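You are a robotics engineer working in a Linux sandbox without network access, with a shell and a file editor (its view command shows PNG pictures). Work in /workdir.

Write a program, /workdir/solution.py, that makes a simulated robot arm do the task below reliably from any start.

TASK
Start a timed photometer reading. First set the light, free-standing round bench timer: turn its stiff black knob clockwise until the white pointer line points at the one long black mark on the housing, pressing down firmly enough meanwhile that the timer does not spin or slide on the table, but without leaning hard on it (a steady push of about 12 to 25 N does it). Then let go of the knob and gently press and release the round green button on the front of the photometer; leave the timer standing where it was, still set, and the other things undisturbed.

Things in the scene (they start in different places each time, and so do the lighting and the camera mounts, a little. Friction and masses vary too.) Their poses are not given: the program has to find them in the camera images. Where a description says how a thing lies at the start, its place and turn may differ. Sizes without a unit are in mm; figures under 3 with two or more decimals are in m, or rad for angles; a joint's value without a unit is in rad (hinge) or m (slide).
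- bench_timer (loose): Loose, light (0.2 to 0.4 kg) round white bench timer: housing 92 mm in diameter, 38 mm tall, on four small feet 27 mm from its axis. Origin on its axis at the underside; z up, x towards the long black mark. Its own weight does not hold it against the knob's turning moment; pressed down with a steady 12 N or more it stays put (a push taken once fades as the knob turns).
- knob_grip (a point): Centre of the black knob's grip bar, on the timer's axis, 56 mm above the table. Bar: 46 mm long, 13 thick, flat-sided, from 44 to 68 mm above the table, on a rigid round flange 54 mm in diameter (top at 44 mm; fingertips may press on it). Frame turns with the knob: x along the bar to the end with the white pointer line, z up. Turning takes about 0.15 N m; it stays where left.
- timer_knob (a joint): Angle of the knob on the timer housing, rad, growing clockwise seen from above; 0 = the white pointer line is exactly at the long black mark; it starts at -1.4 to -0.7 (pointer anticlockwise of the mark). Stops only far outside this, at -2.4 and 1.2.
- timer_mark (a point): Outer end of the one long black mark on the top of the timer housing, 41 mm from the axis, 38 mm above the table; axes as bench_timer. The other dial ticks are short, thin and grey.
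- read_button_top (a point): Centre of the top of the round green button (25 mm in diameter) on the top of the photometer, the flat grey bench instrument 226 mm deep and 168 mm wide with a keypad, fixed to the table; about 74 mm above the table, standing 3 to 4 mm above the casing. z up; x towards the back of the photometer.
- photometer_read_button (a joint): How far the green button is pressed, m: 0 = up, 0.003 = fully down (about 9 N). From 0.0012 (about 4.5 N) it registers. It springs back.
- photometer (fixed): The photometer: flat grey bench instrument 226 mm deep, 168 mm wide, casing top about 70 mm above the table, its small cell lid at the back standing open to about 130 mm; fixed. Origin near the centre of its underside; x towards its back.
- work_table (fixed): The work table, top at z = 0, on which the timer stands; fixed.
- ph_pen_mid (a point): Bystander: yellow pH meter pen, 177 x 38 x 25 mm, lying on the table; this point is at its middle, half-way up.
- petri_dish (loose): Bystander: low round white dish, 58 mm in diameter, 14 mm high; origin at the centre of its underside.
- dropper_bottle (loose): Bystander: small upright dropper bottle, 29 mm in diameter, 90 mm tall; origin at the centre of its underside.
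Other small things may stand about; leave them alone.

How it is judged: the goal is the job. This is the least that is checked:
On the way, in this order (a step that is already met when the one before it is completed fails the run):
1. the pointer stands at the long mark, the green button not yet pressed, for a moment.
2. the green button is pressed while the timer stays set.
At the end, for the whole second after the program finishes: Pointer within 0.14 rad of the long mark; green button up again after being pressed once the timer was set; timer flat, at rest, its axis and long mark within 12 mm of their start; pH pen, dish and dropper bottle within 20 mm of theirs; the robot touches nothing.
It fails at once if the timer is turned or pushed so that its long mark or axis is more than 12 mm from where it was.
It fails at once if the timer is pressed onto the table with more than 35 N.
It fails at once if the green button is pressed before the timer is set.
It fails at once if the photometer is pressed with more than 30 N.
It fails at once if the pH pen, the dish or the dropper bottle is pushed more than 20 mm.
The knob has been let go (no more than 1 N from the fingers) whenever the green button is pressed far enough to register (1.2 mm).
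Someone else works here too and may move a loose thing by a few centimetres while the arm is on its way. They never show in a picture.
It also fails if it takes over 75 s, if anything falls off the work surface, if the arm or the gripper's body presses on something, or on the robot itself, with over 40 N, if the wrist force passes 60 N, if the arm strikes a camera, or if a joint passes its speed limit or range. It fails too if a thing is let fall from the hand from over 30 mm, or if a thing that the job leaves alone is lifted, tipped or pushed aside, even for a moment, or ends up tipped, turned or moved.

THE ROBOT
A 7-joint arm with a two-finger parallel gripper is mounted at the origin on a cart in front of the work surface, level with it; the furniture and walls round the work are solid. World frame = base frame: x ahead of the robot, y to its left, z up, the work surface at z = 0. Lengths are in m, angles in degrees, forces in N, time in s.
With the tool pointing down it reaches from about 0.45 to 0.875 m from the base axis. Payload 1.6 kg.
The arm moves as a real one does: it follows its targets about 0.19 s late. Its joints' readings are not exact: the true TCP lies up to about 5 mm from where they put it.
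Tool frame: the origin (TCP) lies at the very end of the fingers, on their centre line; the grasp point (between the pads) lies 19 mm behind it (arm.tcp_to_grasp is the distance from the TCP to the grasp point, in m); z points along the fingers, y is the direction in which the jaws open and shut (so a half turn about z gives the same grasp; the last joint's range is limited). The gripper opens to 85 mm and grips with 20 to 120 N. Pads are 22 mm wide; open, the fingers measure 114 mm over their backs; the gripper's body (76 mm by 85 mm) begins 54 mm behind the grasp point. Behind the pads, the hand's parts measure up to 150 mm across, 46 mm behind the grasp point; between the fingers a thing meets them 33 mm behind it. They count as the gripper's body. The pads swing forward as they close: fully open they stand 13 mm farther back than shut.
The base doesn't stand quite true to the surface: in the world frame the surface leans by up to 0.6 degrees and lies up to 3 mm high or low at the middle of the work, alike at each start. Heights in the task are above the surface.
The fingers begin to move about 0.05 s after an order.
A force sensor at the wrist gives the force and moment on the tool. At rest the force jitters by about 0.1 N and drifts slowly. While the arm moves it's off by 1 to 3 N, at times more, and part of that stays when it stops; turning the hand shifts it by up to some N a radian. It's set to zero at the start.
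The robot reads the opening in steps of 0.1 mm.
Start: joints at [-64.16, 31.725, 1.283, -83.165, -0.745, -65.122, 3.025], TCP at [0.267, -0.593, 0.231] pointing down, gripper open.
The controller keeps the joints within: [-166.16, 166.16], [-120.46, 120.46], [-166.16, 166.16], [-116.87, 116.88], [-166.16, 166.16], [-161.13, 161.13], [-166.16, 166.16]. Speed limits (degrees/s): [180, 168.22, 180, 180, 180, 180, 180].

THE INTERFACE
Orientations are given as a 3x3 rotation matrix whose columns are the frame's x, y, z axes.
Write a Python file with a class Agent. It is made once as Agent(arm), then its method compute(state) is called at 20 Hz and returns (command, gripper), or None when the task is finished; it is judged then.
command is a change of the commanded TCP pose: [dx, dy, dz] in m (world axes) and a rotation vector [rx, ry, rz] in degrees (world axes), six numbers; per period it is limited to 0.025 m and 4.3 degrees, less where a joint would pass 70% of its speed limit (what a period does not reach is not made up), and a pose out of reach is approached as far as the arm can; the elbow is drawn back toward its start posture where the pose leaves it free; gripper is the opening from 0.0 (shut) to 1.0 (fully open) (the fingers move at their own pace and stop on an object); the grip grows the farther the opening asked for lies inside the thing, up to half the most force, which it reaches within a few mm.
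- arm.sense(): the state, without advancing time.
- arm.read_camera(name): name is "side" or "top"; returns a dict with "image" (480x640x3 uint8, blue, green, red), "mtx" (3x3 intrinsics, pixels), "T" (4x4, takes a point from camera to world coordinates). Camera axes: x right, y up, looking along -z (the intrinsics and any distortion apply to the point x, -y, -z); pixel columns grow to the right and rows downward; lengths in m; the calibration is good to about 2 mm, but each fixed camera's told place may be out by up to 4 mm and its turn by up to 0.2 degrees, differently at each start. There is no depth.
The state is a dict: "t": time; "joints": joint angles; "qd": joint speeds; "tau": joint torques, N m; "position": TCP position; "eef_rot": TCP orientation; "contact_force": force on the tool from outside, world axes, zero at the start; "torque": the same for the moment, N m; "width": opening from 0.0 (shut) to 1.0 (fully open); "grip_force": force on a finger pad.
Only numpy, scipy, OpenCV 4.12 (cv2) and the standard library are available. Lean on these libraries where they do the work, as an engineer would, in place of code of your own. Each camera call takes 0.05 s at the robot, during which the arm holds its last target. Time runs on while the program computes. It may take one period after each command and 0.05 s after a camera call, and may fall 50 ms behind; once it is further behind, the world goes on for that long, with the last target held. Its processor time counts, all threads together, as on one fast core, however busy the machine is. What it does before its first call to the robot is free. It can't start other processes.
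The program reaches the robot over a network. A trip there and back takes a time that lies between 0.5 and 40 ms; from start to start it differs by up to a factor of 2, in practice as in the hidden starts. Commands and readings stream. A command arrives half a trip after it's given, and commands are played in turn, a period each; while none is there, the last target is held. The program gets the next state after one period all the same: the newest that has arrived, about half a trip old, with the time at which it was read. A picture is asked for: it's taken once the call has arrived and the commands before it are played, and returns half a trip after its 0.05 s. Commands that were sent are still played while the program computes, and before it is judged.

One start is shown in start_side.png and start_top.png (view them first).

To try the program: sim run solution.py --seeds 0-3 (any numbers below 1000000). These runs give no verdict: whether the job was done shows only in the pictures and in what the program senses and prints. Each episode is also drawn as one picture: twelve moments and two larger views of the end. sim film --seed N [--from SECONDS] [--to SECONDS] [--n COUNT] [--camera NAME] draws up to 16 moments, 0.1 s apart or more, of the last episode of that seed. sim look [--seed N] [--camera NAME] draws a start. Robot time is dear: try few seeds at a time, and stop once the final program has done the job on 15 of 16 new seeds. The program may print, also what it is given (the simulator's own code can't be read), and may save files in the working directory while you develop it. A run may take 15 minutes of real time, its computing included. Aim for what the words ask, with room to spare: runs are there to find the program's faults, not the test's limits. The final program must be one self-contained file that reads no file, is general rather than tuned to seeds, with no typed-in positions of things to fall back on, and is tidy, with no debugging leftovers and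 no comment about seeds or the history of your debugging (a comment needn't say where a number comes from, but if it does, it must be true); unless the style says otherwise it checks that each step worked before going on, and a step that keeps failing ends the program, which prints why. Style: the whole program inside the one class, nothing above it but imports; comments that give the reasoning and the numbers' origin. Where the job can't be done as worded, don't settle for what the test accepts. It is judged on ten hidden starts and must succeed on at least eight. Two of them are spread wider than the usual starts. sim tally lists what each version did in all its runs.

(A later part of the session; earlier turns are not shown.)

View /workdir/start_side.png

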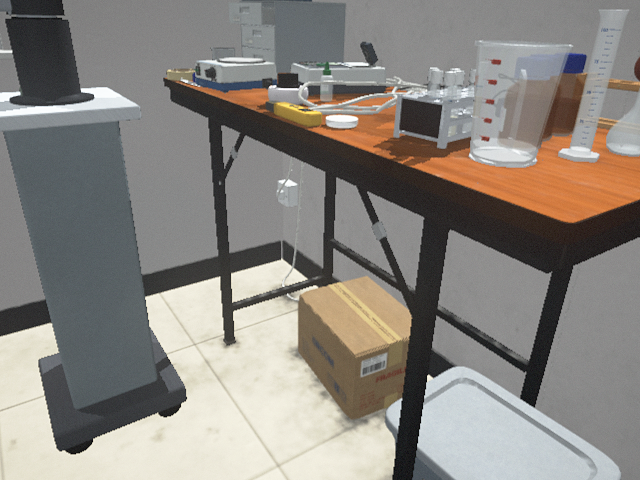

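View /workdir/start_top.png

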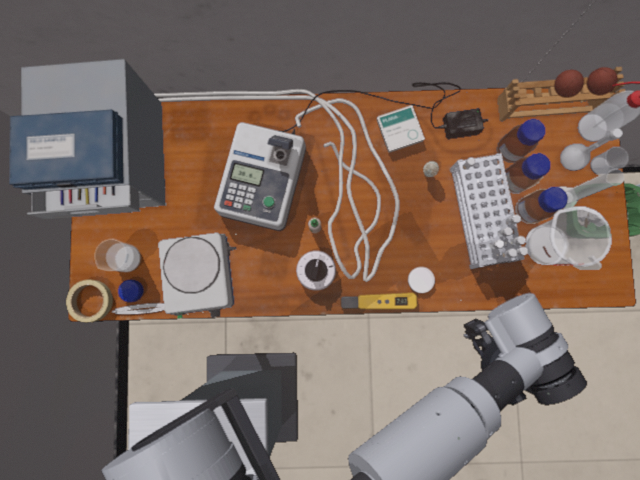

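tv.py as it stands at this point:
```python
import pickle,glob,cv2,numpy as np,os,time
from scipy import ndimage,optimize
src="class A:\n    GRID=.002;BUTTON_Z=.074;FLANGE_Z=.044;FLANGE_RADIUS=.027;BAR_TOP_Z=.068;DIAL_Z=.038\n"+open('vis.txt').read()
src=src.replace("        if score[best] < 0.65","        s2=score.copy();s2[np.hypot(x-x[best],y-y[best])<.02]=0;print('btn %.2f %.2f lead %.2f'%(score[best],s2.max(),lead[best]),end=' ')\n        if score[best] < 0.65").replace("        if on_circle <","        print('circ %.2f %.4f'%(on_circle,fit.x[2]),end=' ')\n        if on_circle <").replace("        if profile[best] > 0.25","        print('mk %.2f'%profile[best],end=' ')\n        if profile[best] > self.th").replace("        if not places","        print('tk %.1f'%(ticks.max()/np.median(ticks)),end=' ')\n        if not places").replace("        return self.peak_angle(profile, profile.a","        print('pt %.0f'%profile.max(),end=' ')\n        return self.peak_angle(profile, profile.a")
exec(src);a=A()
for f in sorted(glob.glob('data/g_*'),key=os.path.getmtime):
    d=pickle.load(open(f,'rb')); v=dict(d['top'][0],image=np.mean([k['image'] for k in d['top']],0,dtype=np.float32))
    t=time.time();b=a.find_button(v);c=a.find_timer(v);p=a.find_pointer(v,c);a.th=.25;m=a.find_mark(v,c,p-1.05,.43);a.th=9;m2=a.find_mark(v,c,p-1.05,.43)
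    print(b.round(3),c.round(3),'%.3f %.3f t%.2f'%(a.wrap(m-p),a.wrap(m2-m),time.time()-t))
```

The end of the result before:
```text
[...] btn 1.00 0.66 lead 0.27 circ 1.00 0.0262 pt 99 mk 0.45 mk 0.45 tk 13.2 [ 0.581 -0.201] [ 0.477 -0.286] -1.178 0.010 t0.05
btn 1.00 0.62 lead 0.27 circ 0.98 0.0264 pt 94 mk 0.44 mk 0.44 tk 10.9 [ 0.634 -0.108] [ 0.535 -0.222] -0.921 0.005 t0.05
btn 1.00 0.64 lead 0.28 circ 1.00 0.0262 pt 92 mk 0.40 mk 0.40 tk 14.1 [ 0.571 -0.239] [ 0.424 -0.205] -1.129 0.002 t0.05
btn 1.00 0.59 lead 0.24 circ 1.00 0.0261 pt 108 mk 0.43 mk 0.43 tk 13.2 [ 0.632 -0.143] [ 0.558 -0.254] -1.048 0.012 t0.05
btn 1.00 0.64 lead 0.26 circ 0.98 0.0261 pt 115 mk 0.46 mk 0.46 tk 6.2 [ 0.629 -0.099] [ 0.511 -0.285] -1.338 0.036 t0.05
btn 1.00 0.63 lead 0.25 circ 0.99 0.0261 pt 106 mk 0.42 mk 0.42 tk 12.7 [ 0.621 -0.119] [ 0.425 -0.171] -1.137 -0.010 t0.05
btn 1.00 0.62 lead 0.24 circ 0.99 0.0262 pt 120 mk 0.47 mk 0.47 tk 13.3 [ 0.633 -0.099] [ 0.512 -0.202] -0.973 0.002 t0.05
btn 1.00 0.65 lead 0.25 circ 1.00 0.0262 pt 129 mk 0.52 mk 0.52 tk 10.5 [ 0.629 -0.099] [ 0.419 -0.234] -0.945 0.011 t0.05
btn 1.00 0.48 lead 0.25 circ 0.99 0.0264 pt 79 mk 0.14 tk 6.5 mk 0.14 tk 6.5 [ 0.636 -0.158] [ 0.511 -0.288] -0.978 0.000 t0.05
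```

```bash
cd /workdir; sed -i 's/score\[best\] < 0.65/score[best] < 0.8/' vis.txt
cat > exp.py <<'E'
import numpy as np, cv2, pickle
from scipy import ndimage, optimize
from scipy.spatial.transform import Rotation
class Agent:
    GRID=.002;BUTTON_Z=.074;FLANGE_Z=.044;FLANGE_RADIUS=.027;BAR_TOP_Z=.068;DIAL_Z=.038
    def __init__(s,arm): s.arm=arm; s.job=None; s.log=[]; s.ph=''
    def compute(s,st):
        s.st=st
        if s.job is None:
            s.pos=np.array(st['position']); s.R=np.array(st['eef_rot']); s.sp=s.pos.copy(); s.yaw=np.arctan2(s.R[1,0],s.R[0,0]); s.w=.085; s.job=s.run()
        s.log.append(dict(st,cp=s.pos.copy(),yaw=s.yaw,w=s.w,ph=s.ph))
        try: next(s.job)
        except StopIteration:
            pickle.dump(s.log,open('log.pkl','wb')); return None
        c,n=np.cos(s.yaw),np.sin(s.yaw); R=np.array([[c,n,0],[n,-c,0],[0,0,-1]])
        cmd=np.r_[s.pos-s.sp,Rotation.from_matrix(R@s.R.T).as_rotvec(degrees=True)]; s.sp=s.pos.copy(); s.R=R
        return cmd,s.w/.085
    def wait(s,t):
        for _ in range(round(t*20)): yield
    def move(s,p,yaw=None,v=.2):
        p0,y0=s.pos.copy(),s.yaw; yaw=y0 if yaw is None else yaw; p=np.array(p)
        n=int(max(np.linalg.norm(p-p0)/v,abs(yaw-y0)/.85,.4)*20)+1
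        for i in range(1,n+1):
            u=(1-np.cos(np.pi*i/n))/2; s.pos=p0+u*(p-p0); s.yaw=y0+u*(yaw-y0); yield
    def feel(s,size):
        yield from s.wait(.6); F=[]
        for _ in range(5): F.append(s.st['contact_force']); yield
        f0=np.mean(F,0); ax=s.R[:,1]
        while s.w>size-.003:
            s.w-=.0004; yield
            f=(s.st['contact_force']-f0)@ax
            if abs(f)>.7 or s.st['grip_force']>3: break
        print('feel',f,s.st['width']*85,s.w,s.st['grip_force'])
        return np.sign(f)*ax*(s.st['width']*.085-size)/2
    def run(s):
        v=s.photograph(); c=s.find_timer(v); p=s.find_pointer(v,c); m=s.find_mark(v,c,p-1.05,.43); b=s.find_button(v); print(c,p,m,b)
        az=np.arctan2(c[1],c[0]); g=az+np.pi/4+s.wrap(p-az-np.pi/4,np.pi)
        s.ph='go'; yield from s.move([*c,.15],g-np.pi/2); yield from s.wait(.4)
        cv2.imwrite('a0.png',s.photograph()['image'])
        yield from s.move([c[0]+.03,c[1]+.12,.16]); yield from s.wait(.4)
        v=s.photograph();cv2.imwrite('a1.png',v['image']); print(s.find_timer(v))
        yield from s.move([c[0]-.12,c[1]-.2,.16]); yield from s.wait(.4)
        v=s.photograph();cv2.imwrite('a2.png',v['image']); print(s.find_timer(v))
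        yield from s.move([*c,.15]); s.w=.074
        s.ph='down'; yield from s.move([*c,.050],v=.07)
        s.ph='feel1'; d=yield from s.feel(.046); s.w=.074; yield from s.wait(.2); c=c+d[:2]; print(d)
        s.ph='rot'; yield from s.move([*c,.054],g); s.w=.04
        s.ph='feel2'; d=yield from s.feel(.013); s.w+=.004; c=c+d[:2]; print(d)
        yield from s.move([*c,.054]); yield from s.wait(.3); s.w=.02
        s.ph='feel3'; d=yield from s.feel(.013); s.w=.017; print(d)
        yield from s.wait(.4); f0=s.st['contact_force'][2]
        s.ph='touch'
        while s.st['contact_force'][2]-f0<4 and s.pos[2]>.03: s.pos[2]-=.0002; yield
        yield from s.wait(.6)
        s.pos[2]+=.002;  yield from s.wait(.4)
        s.ph='grip'
        while s.w>.006: s.w-=.0005; yield
        yield from s.wait(.3); s.ph='press'
        def hold(): s.pos[2]-=np.clip((18-(s.st['contact_force'][2]-f0))*4e-6,-.0002,.0002)
        for _ in range(60): hold(); yield
        s.ph='turn'; a=s.wrap(m-p)
        for i in range(60): hold(); s.yaw+=a/60; yield
        for _ in range(15): hold(); yield
        s.ph='rel'
        for _ in range(10): s.pos[2]+=.0001; yield
        s.w=.035; yield from s.wait(.5)
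        yield from s.move([*c,.12]); s.w=0; yield from s.move([*b,.12]); yield from s.move([*b,.088]);  yield from s.wait(.6)
        v=s.photograph();cv2.imwrite('a3.png',v['image']); print(s.find_timer(v))
        s.ph='btn';f0=s.st['contact_force'][2]
        while s.st['contact_force'][2]-f0<9 and s.pos[2]>.06: s.pos[2]-=.00015; yield
        yield from s.wait(.6); yield from s.move([*b,.16]); yield from s.move([.55,.1,.16]);yield from s.wait(.4)
        v=s.photograph(); c=s.find_timer(v)
        if c is not None: p=s.find_pointer(v,c); print(c,p,s.find_mark(v,c,m,.25))
E
cat vis.txt >> exp.py; sim run exp.py --seeds 0
python3 -c "
import cv2,numpy as np
a=[cv2.imread('a%d.png'%i) for i in range(4)];cv2.imwrite('m.png',np.vstack([np.hstack(a[:2]),np.hstack(a[2:])]))
import matplotlib"
cat > pl.py <<'E'
import pickle,numpy as np,sys
L=pickle.load(open(sys.argv[1],'rb')); np.set_printoptions(precision=2,suppress=True,floatmode='fixed',linewidth=200)
for l in L[::int(sys.argv[4])]:
    if float(sys.argv[2])<=l['t']<=float(sys.argv[3]):
        R=l['eef_rot'];print('%.2f'%l['t'],l['ph'],'z%.1f'%(l['cp'][2]*1e3),(l['position']-l['cp'])*1e3,'dy%.3f'%((np.arctan2(R[1,0],R[0,0])-l['yaw']+np.pi)%(2*np.pi)-np.pi),'F',l['contact_force'],'Mz%.2f'%l['torque'][2],'w%.1f %.1f g%.1f q7 %.0f'%(l['w']*1e3,l['width']*85,l['grip_force'],l['joints'][6]))
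E
python3 pl.py log.pkl 8 60 4
```

View /workdir/m.png

```text
seed 0: stopped at 43.03 s: the arm or the gripper's body pressed on something with over 40 N (gripper body on drawer_unit_c1) (43.03 s)
  peaks (forces smoothed over 0.04 s; joint_speed as a share of its limit): {'wrist_N': 38.31, 'joint_speed': 0.39}
  printed:
    [ WARN:0@3.773] global loadsave.cpp:1063 imwrite_ Unsupported depth image for selected encoder is fallbacked to CV_8U.
    [ 0.45468895 -0.1762419 ] 0.3557991723028448 5.796730071763245 [ 0.58067241 -0.20734483]
    [ 0.45468084 -0.17626328]
    [ 0.4547015  -0.17623977]
    feel 1.1981459620102486 52.06697892271662 0.05160000000000013 0.5619616806507111
    [-0.0028435  -0.00105668  0.        ]
    feel 1.0492232435504931 16.45854800936768 0.01600000000000001 0.4761999472975731
    [ 0.00060237 -0.00162097  0.        ]
    feel -0.22689971827833036 12.939110070257609 0.012399999999999996 4.392405599355698
    [ 1.06051867e-05 -2.85381482e-05  0.00000000e+00]
    [ 0.45473356 -0.17599861]
seed 0 drawn, picture: /workdir/pics/film_17_0.png
1 run
Traceback (most recent call last):
  File "<string>", line 4, in <module>
    import matplotlib
ModuleNotFoundError: No module named 'matplotlib'
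Traceback (most recent call last):
  File "/workdir/pl.py", line 2, in <module>
    L=pickle.load(open(sys.argv[1],'rb')); np.set_printoptions(precision=2,suppress=True,floatmode='fixed',linewidth=200)
                  ~~~~^^^^^^^^^^^^^^^^^^
FileNotFoundError: [Errno 2] No such file or directory: 'log.pkl'
```

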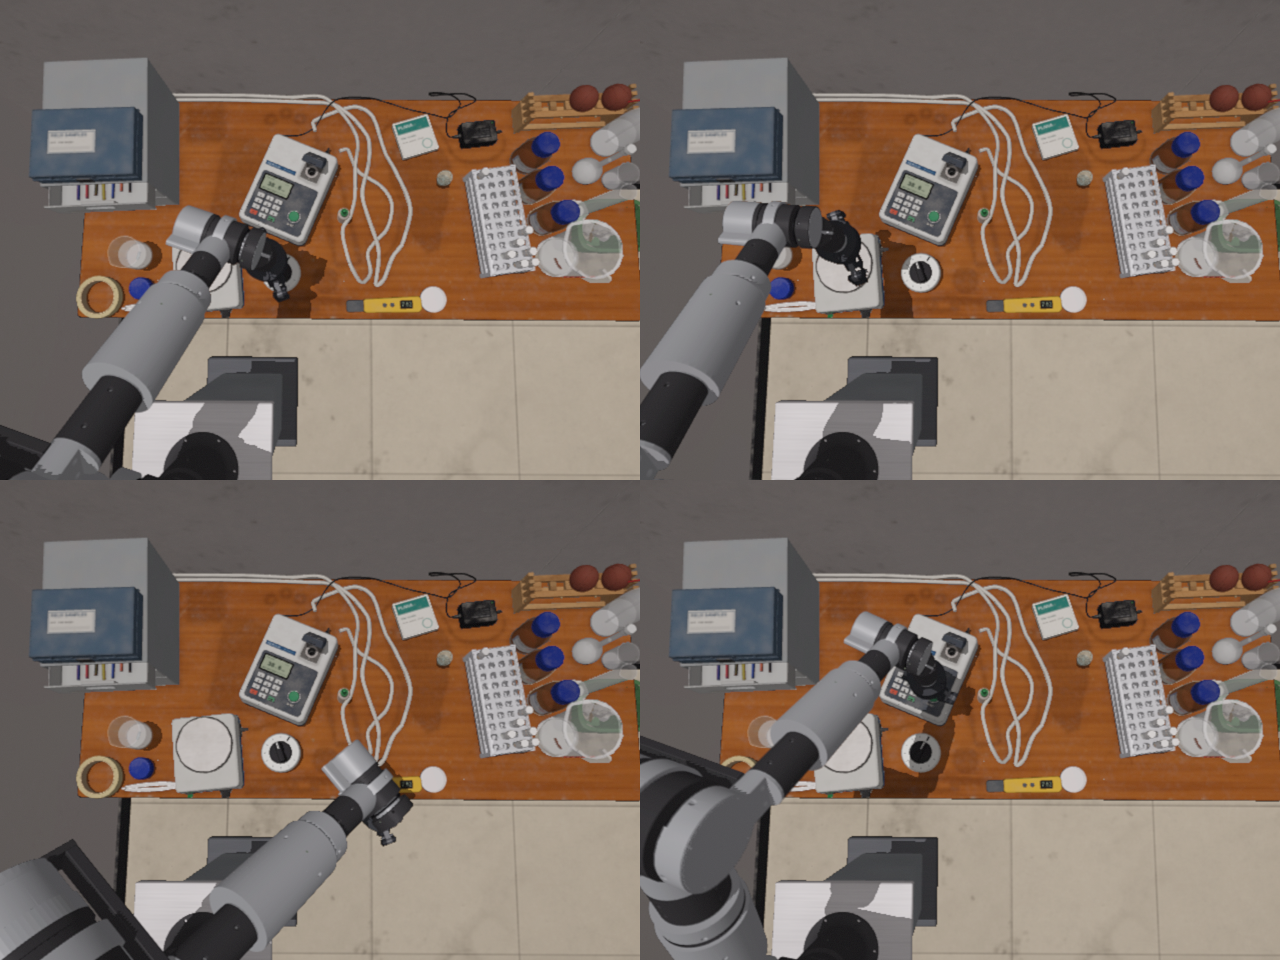

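```bash
cd /workdir; sed -i 's/s.move(\[.55,.1,.16\])/s.move([c[0]+.03,c[1]+.135,.16])/; /c\[0\]-.12/d; /a2.png/d' exp.py; sim run exp.py --seeds 6; python3 pl.py log.pkl 6 60 4
```

```text
seed 6: ran (41.72 s)
  peaks (forces smoothed over 0.04 s; joint_speed as a share of its limit): {'wrist_N': 24.49, 'joint_speed': 0.34}
  printed:
    [ WARN:0@3.917] global loadsave.cpp:1063 imwrite_ Unsupported depth image for selected encoder is fallbacked to CV_8U.
    [ 0.56337721 -0.30202784] 4.2564231591698904 3.5229696007844375 [ 0.62473874 -0.09025225]
    [ 0.56338753 -0.3020118 ]
    feel 1.1558753000869482 49.06510538641685 0.04840000000000015 0.7538392927563109
    [-0.00067483 -0.00137598  0.        ]
    feel 0.7105119789865489 15.009367681498828 0.014400000000000013 0.3108312214669695
    [ 0.00090204 -0.00044239  0.        ]
    feel -0.8037816183197467 14.2847775175644 0.013599999999999994 0.3747237213018195
    [-0.00057676  0.00028286 -0.        ]
    [ 0.56369362 -0.3024796 ]
    [ 0.56373242 -0.30251091] 3.538783077413659 3.5555006247777654
seed 6 drawn, picture: /workdir/pics/film_18_6.png
1 run
6.00 down z76.6 [ 0.22 -0.49 23.42] dy-0.000 F [-0.74  0.26  0.08] Mz-0.00 w74.0 74.0 g0.0 q7 2
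6.20 down z60.2 [ 0.17 -0.39 19.24] dy-0.000 F [-1.16  0.36  0.42] Mz-0.02 w74.0 74.0 g0.0 q7 2
6.40 down z51.2 [ 0.08 -0.39 11.61] dy-0.000 F [-1.06  0.25  0.01] Mz-0.01 w74.0 74.0 g0.0 q7 2
6.60 feel1 z50.0 [ 0.07 -0.41  3.16] dy-0.000 F [-0.66 -0.17 -0.16] Mz-0.01 w74.0 74.0 g0.0 q7 2
6.80 feel1 z50.0 [ 0.18 -0.48  0.97] dy-0.000 F [-0.62  0.09  0.15] Mz-0.01 w74.0 74.0 g0.0 q7 2
7.00 feel1 z50.0 [-0.00 -0.33  0.60] dy0.000 F [-0.77  0.09  0.17] Mz-0.03 w74.0 74.0 g0.0 q7 2
7.20 feel1 z50.0 [-0.36 -0.18  0.21] dy-0.000 F [-0.69  0.02  0.15] Mz-0.02 w74.0 74.0 g0.0 q7 2
7.40 feel1 z50.0 [-0.07 -0.35  0.27] dy-0.000 F [-0.61  0.05  0.32] Mz-0.01 w73.6 74.0 g0.0 q7 2
7.60 feel1 z50.0 [ 0.16 -0.43  0.35] dy-0.000 F [-0.66 -0.07  0.09] Mz0.00 w72.0 72.7 g0.0 q7 2
7.80 feel1 z50.0 [ 0.26 -0.50  0.39] dy-0.000 F [-0.75  0.03  0.32] Mz-0.02 w70.4 71.0 g0.0 q7 1
8.00 feel1 z50.0 [ 0.31 -0.53  0.40] dy-0.000 F [-0.61 -0.06  0.18] Mz-0.02 w68.8 69.5 g0.0 q7 1
8.20 feel1 z50.0 [ 0.36 -0.52  0.41] dy-0.000 F [-0.57 -0.13  0.14] Mz-0.01 w67.2 67.8 g0.0 q7 1
8.40 feel1 z50.0 [ 0.21 -0.47  0.39] dy-0.000 F [-0.53  0.10  0.24] Mz0.00 w65.6 66.2 g0.0 q7 1
8.60 feel1 z50.0 [ 0.19 -0.48  0.40] dy-0.000 F [-0.64  0.14  0.18] Mz-0.01 w64.0 64.6 g0.0 q7 1
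8.80 feel1 z50.0 [ 0.18 -0.46  0.38] dy0.000 F [-0.66  0.21  0.17] Mz-0.01 w62.4 63.0 g0.0 q7 1
9.00 feel1 z50.0 [ 0.18 -0.45  0.41] dy-0.000 F [-0.62  0.20  0.14] Mz-0.02 w60.8 61.4 g0.0 q7 1
9.20 feel1 z50.0 [ 0.15 -0.46  0.39] dy-0.000 F [-0.70  0.12  0.15] Mz-0.00 w59.2 59.8 g0.0 q7 1
9.40 feel1 z50.0 [ 0.17 -0.45  0.42] dy-0.000 F [-0.63 -0.03  0.16] Mz-0.02 w57.6 58.3 g0.0 q7 1
9.60 feel1 z50.0 [ 0.15 -0.47  0.38] dy-0.000 F [-0.52  0.01  0.12] Mz-0.02 w56.0 56.6 g0.0 q7 1
9.80 feel1 z50.0 [ 0.17 -0.47  0.39] dy-0.000 F [-0.53 -0.01  0.22] Mz-0.02 w54.4 55.1 g0.0 q7 1
10.00 feel1 z50.0 [ 0.16 -0.45  0.38] dy-0.000 F [-0.65  0.07  0.09] Mz-0.01 w52.8 53.4 g0.0 q7 1
10.20 feel1 z50.0 [ 0.16 -0.48  0.40] dy-0.000 F [-0.65  0.03  0.20] Mz-0.01 w51.2 51.9 g0.0 q7 1
10.40 feel1 z50.0 [ 0.14 -0.47  0.39] dy-0.000 F [-0.71  0.07  0.32] Mz-0.01 w49.6 50.2 g0.0 q7 1
10.60 feel1 z50.0 [-0.04 -0.99  0.54] dy-0.000 F [-1.79 -1.52  2.04] Mz-0.03 w74.0 48.7 g1.0 q7 1
10.80 rot z50.0 [ 0.18 -0.38  0.37] dy-0.003 F [-0.89  0.08  0.14] Mz-0.01 w74.0 69.7 g0.0 q7 1
11.00 rot z50.2 [ 0.24 -0.16  0.12] dy-0.063 F [-0.89 -0.19  0.43] Mz-0.01 w74.0 74.0 g0.0 q7 0
11.20 rot z50.6 [ 0.90  0.73 -0.82] dy-0.149 F [-0.18 -0.08  0.04] Mz0.01 w74.0 74.0 g0.0 q7 -3
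11.40 rot z51.1 [ 0.52  0.81 -1.03] dy-0.225 F [-1.06  0.16  0.17] Mz-0.02 w74.0 74.0 g0.0 q7 -9
11.60 rot z51.7 [ 0.54  0.85 -1.14] dy-0.276 F [-1.06 -0.38  0.28] Mz-0.02 w74.0 74.0 g0.0 q7 -19
11.80 rot z52.4 [ 0.70  0.78 -1.19] dy-0.296 F [-0.85 -0.36  0.42] Mz-0.03 w74.0 74.0 g0.0 q7 -30
12.00 rot z53.0 [ 1.08  0.62 -1.11] dy-0.282 F [-1.66 -0.97  0.26] Mz-0.05 w74.0 74.0 g0.0 q7 -43
12.20 rot z53.6 [ 1.07  0.51 -0.94] dy-0.236 F [-1.22 -0.60  0.38] Mz-0.06 w74.0 74.0 g0.0 q7 -55
12.40 rot z53.9 [ 1.06  0.41 -0.74] dy-0.162 F [-1.47 -0.71  0.46] Mz-0.05 w74.0 74.0 g0.0 q7 -65
12.60 rot z54.0 [ 1.03  0.27 -0.45] dy-0.070 F [-1.13 -1.50 -0.05] Mz-0.05 w74.0 74.0 g0.0 q7 -73
12.80 feel2 z54.0 [-0.02  0.02 -0.60] dy-0.011 F [-1.77 -0.92 -0.11] Mz-0.06 w40.0 60.0 g0.0 q7 -76
13.00 feel2 z54.0 [-0.55 -0.58  0.15] dy-0.002 F [-1.34 -1.06 -0.03] Mz-0.06 w40.0 40.0 g0.0 q7 -78
13.20 feel2 z54.0 [ 0.14 -0.50  1.04] dy-0.000 F [-1.24 -0.94 -0.29] Mz-0.06 w40.0 40.0 g0.0 q7 -79
13.40 feel2 z54.0 [ 0.29 -0.49  0.97] dy0.000 F [-1.20 -1.11 -0.20] Mz-0.04 w40.0 40.0 g0.0 q7 -79
13.60 feel2 z54.0 [ 0.15 -0.46  0.48] dy-0.000 F [-1.17 -1.18 -0.07] Mz-0.06 w38.8 39.4 g0.0 q7 -80
13.80 feel2 z54.0 [ 0.15 -0.44  0.41] dy-0.000 F [-1.28 -1.25 -0.03] Mz-0.08 w37.2 37.8 g0.0 q7 -81
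14.00 feel2 z54.0 [ 0.18 -0.46  0.42] dy-0.000 F [-1.30 -1.18 -0.20] Mz-0.06 w35.6 36.2 g0.0 q7 -81
14.20 feel2 z54.0 [ 0.15 -0.43  0.39] dy-0.000 F [-1.20 -1.09  0.07] Mz-0.05 w34.0 34.7 g0.0 q7 -82
14.40 feel2 z54.0 [ 0.17 -0.45  0.41] dy-0.000 F [-1.23 -1.17 -0.07] Mz-0.05 w32.4 33.0 g0.0 q7 -83
14.60 feel2 z54.0 [ 0.16 -0.45  0.38] dy-0.000 F [-1.36 -1.08 -0.17] Mz-0.06 w30.8 31.5 g0.0 q7 -83
14.80 feel2 z54.0 [ 0.16 -0.47  0.39] dy-0.000 F [-1.29 -1.14  0.02] Mz-0.07 w29.2 29.8 g0.0 q7 -83
15.00 feel2 z54.0 [ 0.19 -0.47  0.39] dy-0.000 F [-1.38 -1.11  0.10] Mz-0.07 w27.6 28.3 g0.0 q7 -84
15.20 feel2 z54.0 [ 0.25 -0.48  0.41] dy-0.000 F [-1.12 -0.99  0.06] Mz-0.07 w26.0 26.6 g0.0 q7 -84
15.40 feel2 z54.0 [ 0.26 -0.49  0.39] dy-0.000 F [-1.16 -1.08 -0.00] Mz-0.06 w24.4 25.1 g0.0 q7 -85
15.60 feel2 z54.0 [ 0.32 -0.52  0.39] dy-0.000 F [-1.26 -1.10 -0.06] Mz-0.05 w22.8 23.4 g0.0 q7 -85
15.80 feel2 z54.0 [ 0.40 -0.52  0.40] dy-0.000 F [-1.12 -1.16  0.03] Mz-0.07 w21.2 21.8 g0.0 q7 -85
16.00 feel2 z54.0 [ 0.25 -0.49  0.39] dy-0.000 F [-1.15 -1.19  0.00] Mz-0.07 w19.6 20.2 g0.0 q7 -86
16.20 feel2 z54.0 [ 0.21 -0.44  0.39] dy-0.000 F [-1.24 -1.13  0.03] Mz-0.07 w18.0 18.6 g0.0 q7 -86
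16.40 feel2 z54.0 [ 0.15 -0.47  0.39] dy-0.000 F [-1.13 -1.15  0.10] Mz-0.06 w16.4 17.1 g0.0 q7 -86
16.60 feel2 z54.0 [ 0.17 -0.43  0.39] dy-0.000 F [-1.14 -1.09  0.02] Mz-0.05 w14.8 15.4 g0.0 q7 -87
16.80 feel2 z54.0 [-0.05 -0.32  0.40] dy-0.000 F [-1.33 -1.09  0.08] Mz-0.07 w18.4 18.2 g0.0 q7 -87
17.00 feel2 z54.0 [-0.44 -0.16  0.40] dy-0.000 F [-1.29 -1.18 -0.01] Mz-0.06 w18.4 18.4 g0.0 q7 -87
17.20 feel2 z54.0 [-0.03 -0.36  0.37] dy-0.000 F [-1.26 -1.12  0.00] Mz-0.06 w18.4 18.4 g0.0 q7 -87
17.40 feel2 z54.0 [ 0.14 -0.43  0.38] dy-0.000 F [-1.31 -1.03  0.01] Mz-0.05 w18.4 18.4 g0.0 q7 -87
17.60 feel3 z54.0 [ 0.18 -0.43  0.42] dy-0.000 F [-1.38 -1.09  0.00] Mz-0.06 w20.0 20.0 g0.0 q7 -88
17.80 feel3 z54.0 [ 0.18 -0.45  0.40] dy-0.000 F [-1.16 -1.06  0.02] Mz-0.08 w20.0 20.0 g0.0 q7 -88
18.00 feel3 z54.0 [ 0.17 -0.47  0.41] dy-0.000 F [-1.34 -1.04 -0.02] Mz-0.06 w20.0 20.0 g0.0 q7 -88
18.20 feel3 z54.0 [ 0.15 -0.47  0.38] dy-0.000 F [-1.38 -0.98 -0.05] Mz-0.07 w20.0 20.0 g0.0 q7 -88
18.40 feel3 z54.0 [ 0.15 -0.47  0.41] dy-0.000 F [-1.30 -1.06  0.07] Mz-0.05 w18.8 19.5 g0.0 q7 -88
18.60 feel3 z54.0 [ 0.15 -0.46  0.38] dy-0.000 F [-1.25 -0.97 -0.13] Mz-0.08 w17.2 17.8 g0.0 q7 -88
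18.80 feel3 z54.0 [ 0.17 -0.45  0.39] dy-0.000 F [-1.31 -0.91 -0.01] Mz-0.05 w15.6 16.3 g0.0 q7 -88
19.00 feel3 z54.0 [ 0.16 -0.44  0.40] dy-0.000 F [-1.56 -1.03  0.06] Mz-0.06 w14.0 14.6 g0.2 q7 -88
19.20 feel3 z54.0 [ 0.00 -0.41  0.45] dy-0.000 F [-1.22 -0.99  0.05] Mz-0.04 w17.0 16.9 g0.0 q7 -89
19.40 feel3 z54.0 [ 0.03 -0.40  0.38] dy-0.000 F [-1.28 -0.94  0.08] Mz-0.06 w17.0 17.0 g0.0 q7 -89
19.60 touch z53.4 [ 0.09 -0.40  1.00] dy-0.000 F [-1.11 -0.96  0.24] Mz-0.05 w17.0 17.0 g0.0 q7 -89
19.80 touch z52.6 [ 0.08 -0.38  1.26] dy0.000 F [-1.04 -0.93 -0.03] Mz-0.05 w17.0 17.0 g0.0 q7 -89
20.00 touch z51.8 [ 0.12 -0.43  1.28] dy-0.000 F [-1.13 -0.79  0.39] Mz-0.05 w17.0 17.0 g0.0 q7 -89
20.20 touch z51.0 [ 0.14 -0.45  1.27] dy-0.000 F [-1.20 -0.97  0.33] Mz-0.05 w17.0 17.0 g0.0 q7 -89
20.40 touch z50.2 [ 0.17 -0.42  1.28] dy-0.000 F [-1.43 -0.88  0.31] Mz-0.06 w17.0 17.0 g0.0 q7 -89
20.60 touch z49.4 [ 0.14 -0.45  1.28] dy-0.000 F [-1.41 -1.20  0.39] Mz-0.06 w17.0 17.0 g0.0 q7 -89
20.80 touch z48.6 [ 0.16 -0.43  1.29] dy-0.000 F [-1.29 -1.06  0.21] Mz-0.06 w17.0 17.0 g0.0 q7 -89
21.00 touch z47.8 [ 0.18 -0.45  1.30] dy-0.000 F [-1.51 -1.03  0.27] Mz-0.08 w17.0 17.0 g0.0 q7 -89
21.20 touch z47.0 [ 0.24 -0.50  1.57] dy-0.000 F [-2.06 -0.34  4.37] Mz-0.05 w17.0 17.0 g2.1 q7 -89
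21.40 touch z47.0 [ 0.30 -0.51  1.49] dy0.000 F [-3.13  0.71  9.43] Mz-0.05 w17.0 17.0 g4.6 q7 -89
21.60 touch z47.0 [ 0.30 -0.55  1.51] dy0.000 F [-3.26  0.75  9.97] Mz-0.04 w17.0 17.0 g4.8 q7 -89
21.80 touch z47.0 [ 0.29 -0.54  1.47] dy0.000 F [-3.39  0.88  9.98] Mz-0.04 w17.0 17.0 g4.9 q7 -89
22.00 touch z49.0 [ 0.32 -0.53 -0.47] dy-0.000 F [-3.66  0.78  8.00] Mz-0.05 w17.0 17.0 g3.9 q7 -89
22.20 touch z49.0 [ 0.27 -0.53 -0.41] dy-0.000 F [-2.45 -0.08  4.20] Mz-0.06 w17.0 17.0 g1.9 q7 -89
22.40 grip z49.0 [ 0.43 -0.57 -0.29] dy-0.000 F [-1.01 -1.20  0.74] Mz-0.07 w15.0 15.8 g0.3 q7 -89
22.60 grip z49.0 [-0.06 -0.33 -0.22] dy-0.000 F [-2.32 -0.47 -0.14] Mz-0.07 w13.0 13.8 g0.4 q7 -89
22.80 grip z49.0 [ 0.01 -0.34  0.06] dy-0.000 F [-1.59 -0.81 -1.49] Mz-0.06 w11.0 12.3 g30.1 q7 -89
23.00 grip z49.0 [-0.01 -0.32  0.16] dy-0.000 F [-1.22 -1.07 -2.06] Mz-0.04 w9.0 11.8 g58.4 q7 -89
23.20 grip z49.0 [-0.05 -0.29  0.20] dy0.000 F [-1.56 -0.92 -2.33] Mz-0.05 w7.0 11.8 g58.4 q7 -90
23.40 grip z49.0 [ 0.15 -0.43  0.37] dy-0.000 F [-1.42 -1.14 -2.44] Mz-0.06 w6.0 11.8 g58.4 q7 -90
23.60 grip z49.0 [ 0.18 -0.49  0.42] dy-0.000 F [-1.39 -1.11 -2.26] Mz-0.07 w6.0 11.8 g58.4 q7 -90
23.80 press z48.7 [ 0.16 -0.46  0.83] dy-0.000 F [-1.34 -0.98 -2.20] Mz-0.05 w6.0 11.8 g58.4 q7 -90
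24.00 press z48.3 [ 0.16 -0.44  1.16] dy-0.000 F [-1.34 -0.90 -2.45] Mz-0.06 w6.0 11.8 g58.4 q7 -90
24.20 press z48.0 [ 0.12 -0.43  1.49] dy-0.000 F [-1.24 -1.04 -2.47] Mz-0.06 w6.0 11.8 g58.4 q7 -90
24.40 press z47.7 [ 0.18 -0.48  1.35] dy-0.000 F [-2.55  0.25  3.06] Mz-0.06 w6.0 11.8 g59.0 q7 -90
24.60 press z47.5 [ 0.18 -0.52  1.51] dy-0.000 F [-3.74  0.97  7.42] Mz-0.04 w6.0 11.8 g59.7 q7 -90
24.80 press z47.3 [ 0.21 -0.52  1.66] dy0.000 F [-4.10  1.27  8.96] Mz-0.06 w6.0 11.8 g59.9 q7 -90
25.00 press z47.2 [ 0.23 -0.52  1.78] dy0.000 F [-4.25  1.40 10.01] Mz-0.05 w6.0 11.8 g60.1 q7 -90
25.20 press z47.1 [ 0.22 -0.53  1.89] dy0.000 F [-4.51  1.93 11.19] Mz-0.04 w6.0 11.8 g60.3 q7 -90
25.40 press z47.0 [ 0.22 -0.55  2.00] dy-0.000 F [-4.75  2.06 11.98] Mz-0.06 w6.0 11.8 g60.4 q7 -90
25.60 press z46.9 [ 0.23 -0.52  2.07] dy0.000 F [-4.92  2.15 12.88] Mz-0.06 w6.0 11.8 g60.5 q7 -90
25.80 press z46.8 [ 0.23 -0.54  2.14] dy0.000 F [-5.22  2.46 13.47] Mz-0.04 w6.0 11.8 g60.6 q7 -90
26.00 press z46.7 [ 0.24 -0.55  2.20] dy0.000 F [-5.19  2.49 14.05] Mz-0.05 w6.0 11.8 g60.7 q7 -90
26.20 press z46.7 [ 0.24 -0.55  2.26] dy-0.000 F [-5.34  2.59 14.66] Mz-0.06 w6.0 11.8 g60.8 q7 -90
26.40 press z46.6 [ 0.25 -0.52  2.30] dy0.000 F [-5.40  2.61 14.99] Mz-0.06 w6.0 11.8 g60.8 q7 -90
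26.60 press z46.6 [ 0.27 -0.55  2.35] dy0.000 F [-5.48  2.69 15.46] Mz-0.05 w6.0 11.8 g60.9 q7 -90
26.80 turn z46.5 [ 0.28 -0.55  2.38] dy0.044 F [-5.76  2.74 15.65] Mz0.08 w6.0 11.8 g60.9 q7 -90
27.00 turn z46.5 [ 0.31 -0.58  2.43] dy0.055 F [-6.34  3.49 16.49] Mz0.09 w6.0 11.8 g61.1 q7 -88
27.20 turn z46.5 [ 0.33 -0.57  2.44] dy0.057 F [-6.53  3.20 17.10] Mz0.10 w6.0 11.8 g61.1 q7 -86
27.40 turn z46.5 [ 0.35 -0.57  2.46] dy0.057 F [-6.52  3.59 17.18] Mz0.10 w6.0 11.8 g61.2 q7 -83
27.60 turn z46.5 [ 0.36 -0.59  2.50] dy0.057 F [-6.22  3.75 17.40] Mz0.09 w6.0 11.8 g61.2 q7 -81
27.80 turn z46.4 [ 0.41 -0.57  2.50] dy0.057 F [-6.33  3.71 17.72] Mz0.09 w6.0 11.8 g61.2 q7 -78
28.00 turn z46.4 [ 0.42 -0.60  2.54] dy0.057 F [-6.17  3.39 17.59] Mz0.09 w6.0 11.8 g61.2 q7 -76
28.20 turn z46.4 [ 0.41 -0.60  2.52] dy0.057 F [-6.15  3.79 17.74] Mz0.09 w6.0 11.8 g61.2 q7 -74
28.40 turn z46.4 [ 0.46 -0.59  2.56] dy0.057 F [-6.14  3.77 17.81] Mz0.10 w6.0 11.8 g61.2 q7 -71
28.60 turn z46.4 [ 0.47 -0.64  2.58] dy0.057 F [-6.17  3.61 17.54] Mz0.10 w6.0 11.8 g61.2 q7 -69
28.80 turn z46.4 [ 0.50 -0.62  2.58] dy0.057 F [-6.04  3.86 17.66] Mz0.10 w6.0 11.8 g61.2 q7 -66
29.00 turn z46.4 [ 0.51 -0.65  2.60] dy0.057 F [-6.49  3.94 17.56] Mz0.10 w6.0 11.8 g61.2 q7 -64
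29.20 turn z46.4 [ 0.53 -0.65  2.61] dy0.057 F [-6.11  3.94 17.57] Mz0.10 w6.0 11.8 g61.2 q7 -61
29.40 turn z46.4 [ 0.54 -0.68  2.62] dy0.057 F [-6.21  3.97 17.78] Mz0.10 w6.0 11.8 g61.2 q7 -58
29.60 turn z46.4 [ 0.55 -0.68  2.62] dy0.057 F [-5.56  3.85 17.80] Mz0.12 w6.0 11.8 g61.2 q7 -56
29.80 turn z46.4 [ 0.58 -0.71  2.65] dy0.015 F [-5.92  3.84 18.26] Mz0.11 w6.0 11.8 g61.3 q7 -54
30.00 turn z46.4 [ 0.63 -0.69  2.56] dy0.003 F [-8.30  3.76 24.07] Mz0.10 w6.0 11.8 g62.1 q7 -53
30.20 turn z46.5 [ 0.65 -0.68  2.50] dy0.001 F [-8.16  3.34 21.67] Mz0.11 w6.0 11.8 g61.8 q7 -52
30.40 rel z46.6 [ 0.63 -0.65  2.34] dy0.001 F [-7.54  2.81 20.97] Mz0.09 w6.0 11.8 g61.7 q7 -52
30.60 rel z47.0 [ 0.62 -0.66  1.95] dy0.001 F [-7.49  2.57 19.47] Mz0.12 w6.0 11.8 g61.6 q7 -52
30.80 rel z47.4 [ 0.58 -0.68  1.59] dy0.001 F [-6.76  1.99 16.56] Mz0.11 w6.0 11.8 g61.1 q7 -51
31.00 rel z47.5 [ 1.64 -0.87  1.15] dy-0.000 F [-0.66 -1.69  1.80] Mz-0.04 w35.0 18.8 g0.7 q7 -51
31.20 rel z47.5 [ 1.35 -0.07  0.04] dy0.001 F [-0.59 -0.17  2.14] Mz-0.03 w35.0 35.0 g1.0 q7 -51
31.40 rel z49.7 [ 0.32 -0.28 -2.10] dy0.000 F [-1.08 -0.20  0.19] Mz-0.05 w35.0 35.0 g0.1 q7 -51
31.60 rel z90.1 [ -0.99   0.04 -39.03] dy-0.000 F [-1.59 -0.66 -1.37] Mz-0.04 w35.0 35.0 g0.0 q7 -50
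31.80 rel z120.0 [ -0.50  -0.26 -34.89] dy-0.000 F [-2.16 -0.43  0.28] Mz-0.05 w35.0 35.0 g0.0 q7 -50
32.00 rel z120.0 [ -3.39 -16.12  -3.18] dy-0.001 F [-1.23 -0.18  0.94] Mz-0.04 w0.0 20.5 g0.0 q7 -50
32.20 rel z120.0 [-12.64 -45.01  -0.72] dy-0.005 F [-2.00 -0.97  0.16] Mz-0.03 w0.0 0.0 g0.0 q7 -48
32.40 rel z120.0 [-17.45 -61.31  -0.42] dy-0.002 F [-1.27 -1.31  0.69] Mz-0.04 w0.0 0.0 g0.0 q7 -45
32.60 rel z120.0 [-17.11 -61.60  -0.00] dy-0.000 F [-1.69 -0.19  0.30] Mz-0.05 w0.0 0.0 g0.0 q7 -39
32.80 rel z120.0 [-12.54 -43.76  -0.11] dy0.002 F [-0.70  0.46 -1.26] Mz-0.03 w0.0 0.0 g0.0 q7 -34
33.00 rel z119.0 [ -4.31 -14.12   1.58] dy0.003 F [-1.26  1.05  0.45] Mz-0.05 w0.0 0.0 g0.0 q7 -31
33.20 rel z101.2 [-0.70 -2.20 17.62] dy0.001 F [-1.66 -0.02  0.63] Mz-0.06 w0.0 0.0 g0.0 q7 -29
33.40 rel z88.0 [ 0.51 -1.09 16.06] dy-0.001 F [-1.67 -0.43  0.01] Mz-0.04 w0.0 0.0 g0.0 q7 -29
33.60 rel z88.0 [-0.34  0.24  1.74] dy0.001 F [-1.44 -0.49 -0.01] Mz-0.04 w0.0 0.0 g0.0 q7 -29
33.80 rel z88.0 [ 0.28 -0.04  0.57] dy0.001 F [-1.16 -0.23  0.26] Mz-0.04 w0.0 0.0 g0.0 q7 -29
34.00 rel z88.0 [ 0.15 -0.34  0.22] dy0.000 F [-1.31 -0.34  0.52] Mz-0.02 w0.0 0.0 g0.0 q7 -29
34.48 btn z87.4 [ 0.16 -0.48  0.86] dy-0.000 F [-1.06 -0.18  0.35] Mz-0.04 w0.0 0.0 g0.0 q7 -29
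34.67 btn z86.8 [ 0.22 -0.44  1.21] dy0.000 F [-1.15 -0.26  0.30] Mz-0.03 w0.0 0.0 g0.0 q7 -29
34.88 btn z86.2 [ 0.31 -0.44  1.52] dy-0.000 F [-1.34 -0.16  0.09] Mz-0.04 w0.0 0.0 g0.0 q7 -29
35.08 btn z85.6 [ 0.40 -0.48  1.84] dy-0.000 F [-1.31 -0.33  0.25] Mz-0.04 w0.0 0.0 g0.0 q7 -29
35.27 btn z85.0 [ 0.26 -0.47  1.40] dy-0.000 F [-1.40 -0.23  0.10] Mz-0.02 w0.0 0.0 g0.0 q7 -28
35.48 btn z84.4 [ 0.17 -0.48  1.13] dy-0.000 F [-1.14 -0.22  0.13] Mz-0.03 w0.0 0.0 g0.0 q7 -28
35.67 btn z83.8 [ 0.18 -0.46  1.08] dy-0.000 F [-1.14 -0.39  0.02] Mz-0.04 w0.0 0.0 g0.0 q7 -28
35.88 btn z83.2 [ 0.17 -0.45  1.07] dy-0.000 F [-1.39 -0.32  0.22] Mz-0.03 w0.0 0.0 g0.0 q7 -28
36.08 btn z82.6 [ 0.17 -0.46  1.08] dy-0.000 F [-1.40 -0.23  0.17] Mz-0.03 w0.0 0.0 g0.0 q7 -28
36.27 btn z82.0 [ 0.17 -0.45  1.07] dy-0.000 F [-1.28 -0.21  0.23] Mz-0.03 w0.0 0.0 g0.0 q7 -28
36.48 btn z81.4 [ 0.17 -0.45  1.09] dy-0.000 F [-1.30 -0.44 -0.03] Mz-0.03 w0.0 0.0 g0.0 q7 -28
36.67 btn z80.8 [ 0.19 -0.46  1.09] dy-0.000 F [-1.28 -0.50  0.17] Mz-0.04 w0.0 0.0 g0.0 q7 -28
36.88 btn z80.2 [ 0.18 -0.45  1.07] dy-0.000 F [-1.18 -0.33 -0.09] Mz-0.03 w0.0 0.0 g0.0 q7 -28
37.08 btn z79.6 [ 0.16 -0.46  1.21] dy-0.000 F [-1.83 -0.30  1.96] Mz-0.03 w0.0 0.0 g0.9 q7 -28
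37.27 btn z79.0 [ 0.19 -0.45  1.28] dy-0.000 F [-2.16 -0.07  3.12] Mz-0.04 w0.0 0.0 g1.6 q7 -28
37.48 btn z78.4 [ 0.19 -0.48  1.29] dy-0.000 F [-2.53 -0.13  4.72] Mz-0.03 w0.0 0.0 g2.3 q7 -28
37.67 btn z77.8 [ 0.21 -0.48  1.38] dy-0.000 F [-2.98  0.31  6.17] Mz-0.02 w0.0 0.0 g3.0 q7 -28
37.88 btn z77.2 [ 0.19 -0.46  1.50] dy-0.000 F [-3.17  0.41  7.33] Mz-0.02 w0.0 0.0 g3.6 q7 -28
38.08 btn z76.6 [ 0.23 -0.43  1.66] dy0.000 F [-3.56  0.56  8.44] Mz-0.04 w0.0 0.0 g4.2 q7 -28
38.27 btn z76.2 [ 0.22 -0.48  1.84] dy-0.000 F [-4.39  1.01 12.16] Mz-0.04 w0.0 0.0 g6.0 q7 -28
38.48 btn z76.2 [ 0.23 -0.49  1.81] dy0.000 F [-5.40  1.38 14.81] Mz-0.05 w0.0 0.0 g7.4 q7 -28
38.67 btn z76.2 [ 0.25 -0.49  1.80] dy-0.000 F [-6.02  1.52 15.72] Mz-0.03 w0.0 0.0 g7.8 q7 -28
38.88 btn z78.7 [ 0.24 -0.46 -0.75] dy0.000 F [-6.30  1.69 17.05] Mz-0.02 w0.0 0.0 g8.5 q7 -28
39.08 btn z125.4 [  0.06  -0.44 -45.35] dy0.000 F [ 1.04 -0.15  0.93] Mz-0.04 w0.0 0.0 g1.0 q7 -28
39.27 btn z160.0 [ -1.17  -0.30 -43.37] dy-0.000 F [-1.58  0.17 -0.38] Mz-0.04 w0.0 0.0 g0.0 q7 -28
39.48 btn z160.0 [13.04 30.82 -6.49] dy0.001 F [-0.41  0.68  1.25] Mz-0.05 w0.0 0.0 g0.0 q7 -28
39.67 btn z160.0 [19.38 47.39 -1.75] dy0.006 F [-1.07  0.01 -0.81] Mz-0.03 w0.0 0.0 g0.0 q7 -31
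39.88 btn z160.0 [ 3.94  8.93 -0.83] dy-0.002 F [-2.38 -1.11 -0.10] Mz-0.04 w0.0 0.0 g0.0 q7 -35
40.08 btn z160.0 [ 0.61  0.67 -0.20] dy-0.000 F [-1.10 -0.29 -0.00] Mz-0.04 w0.0 0.0 g0.0 q7 -36
```

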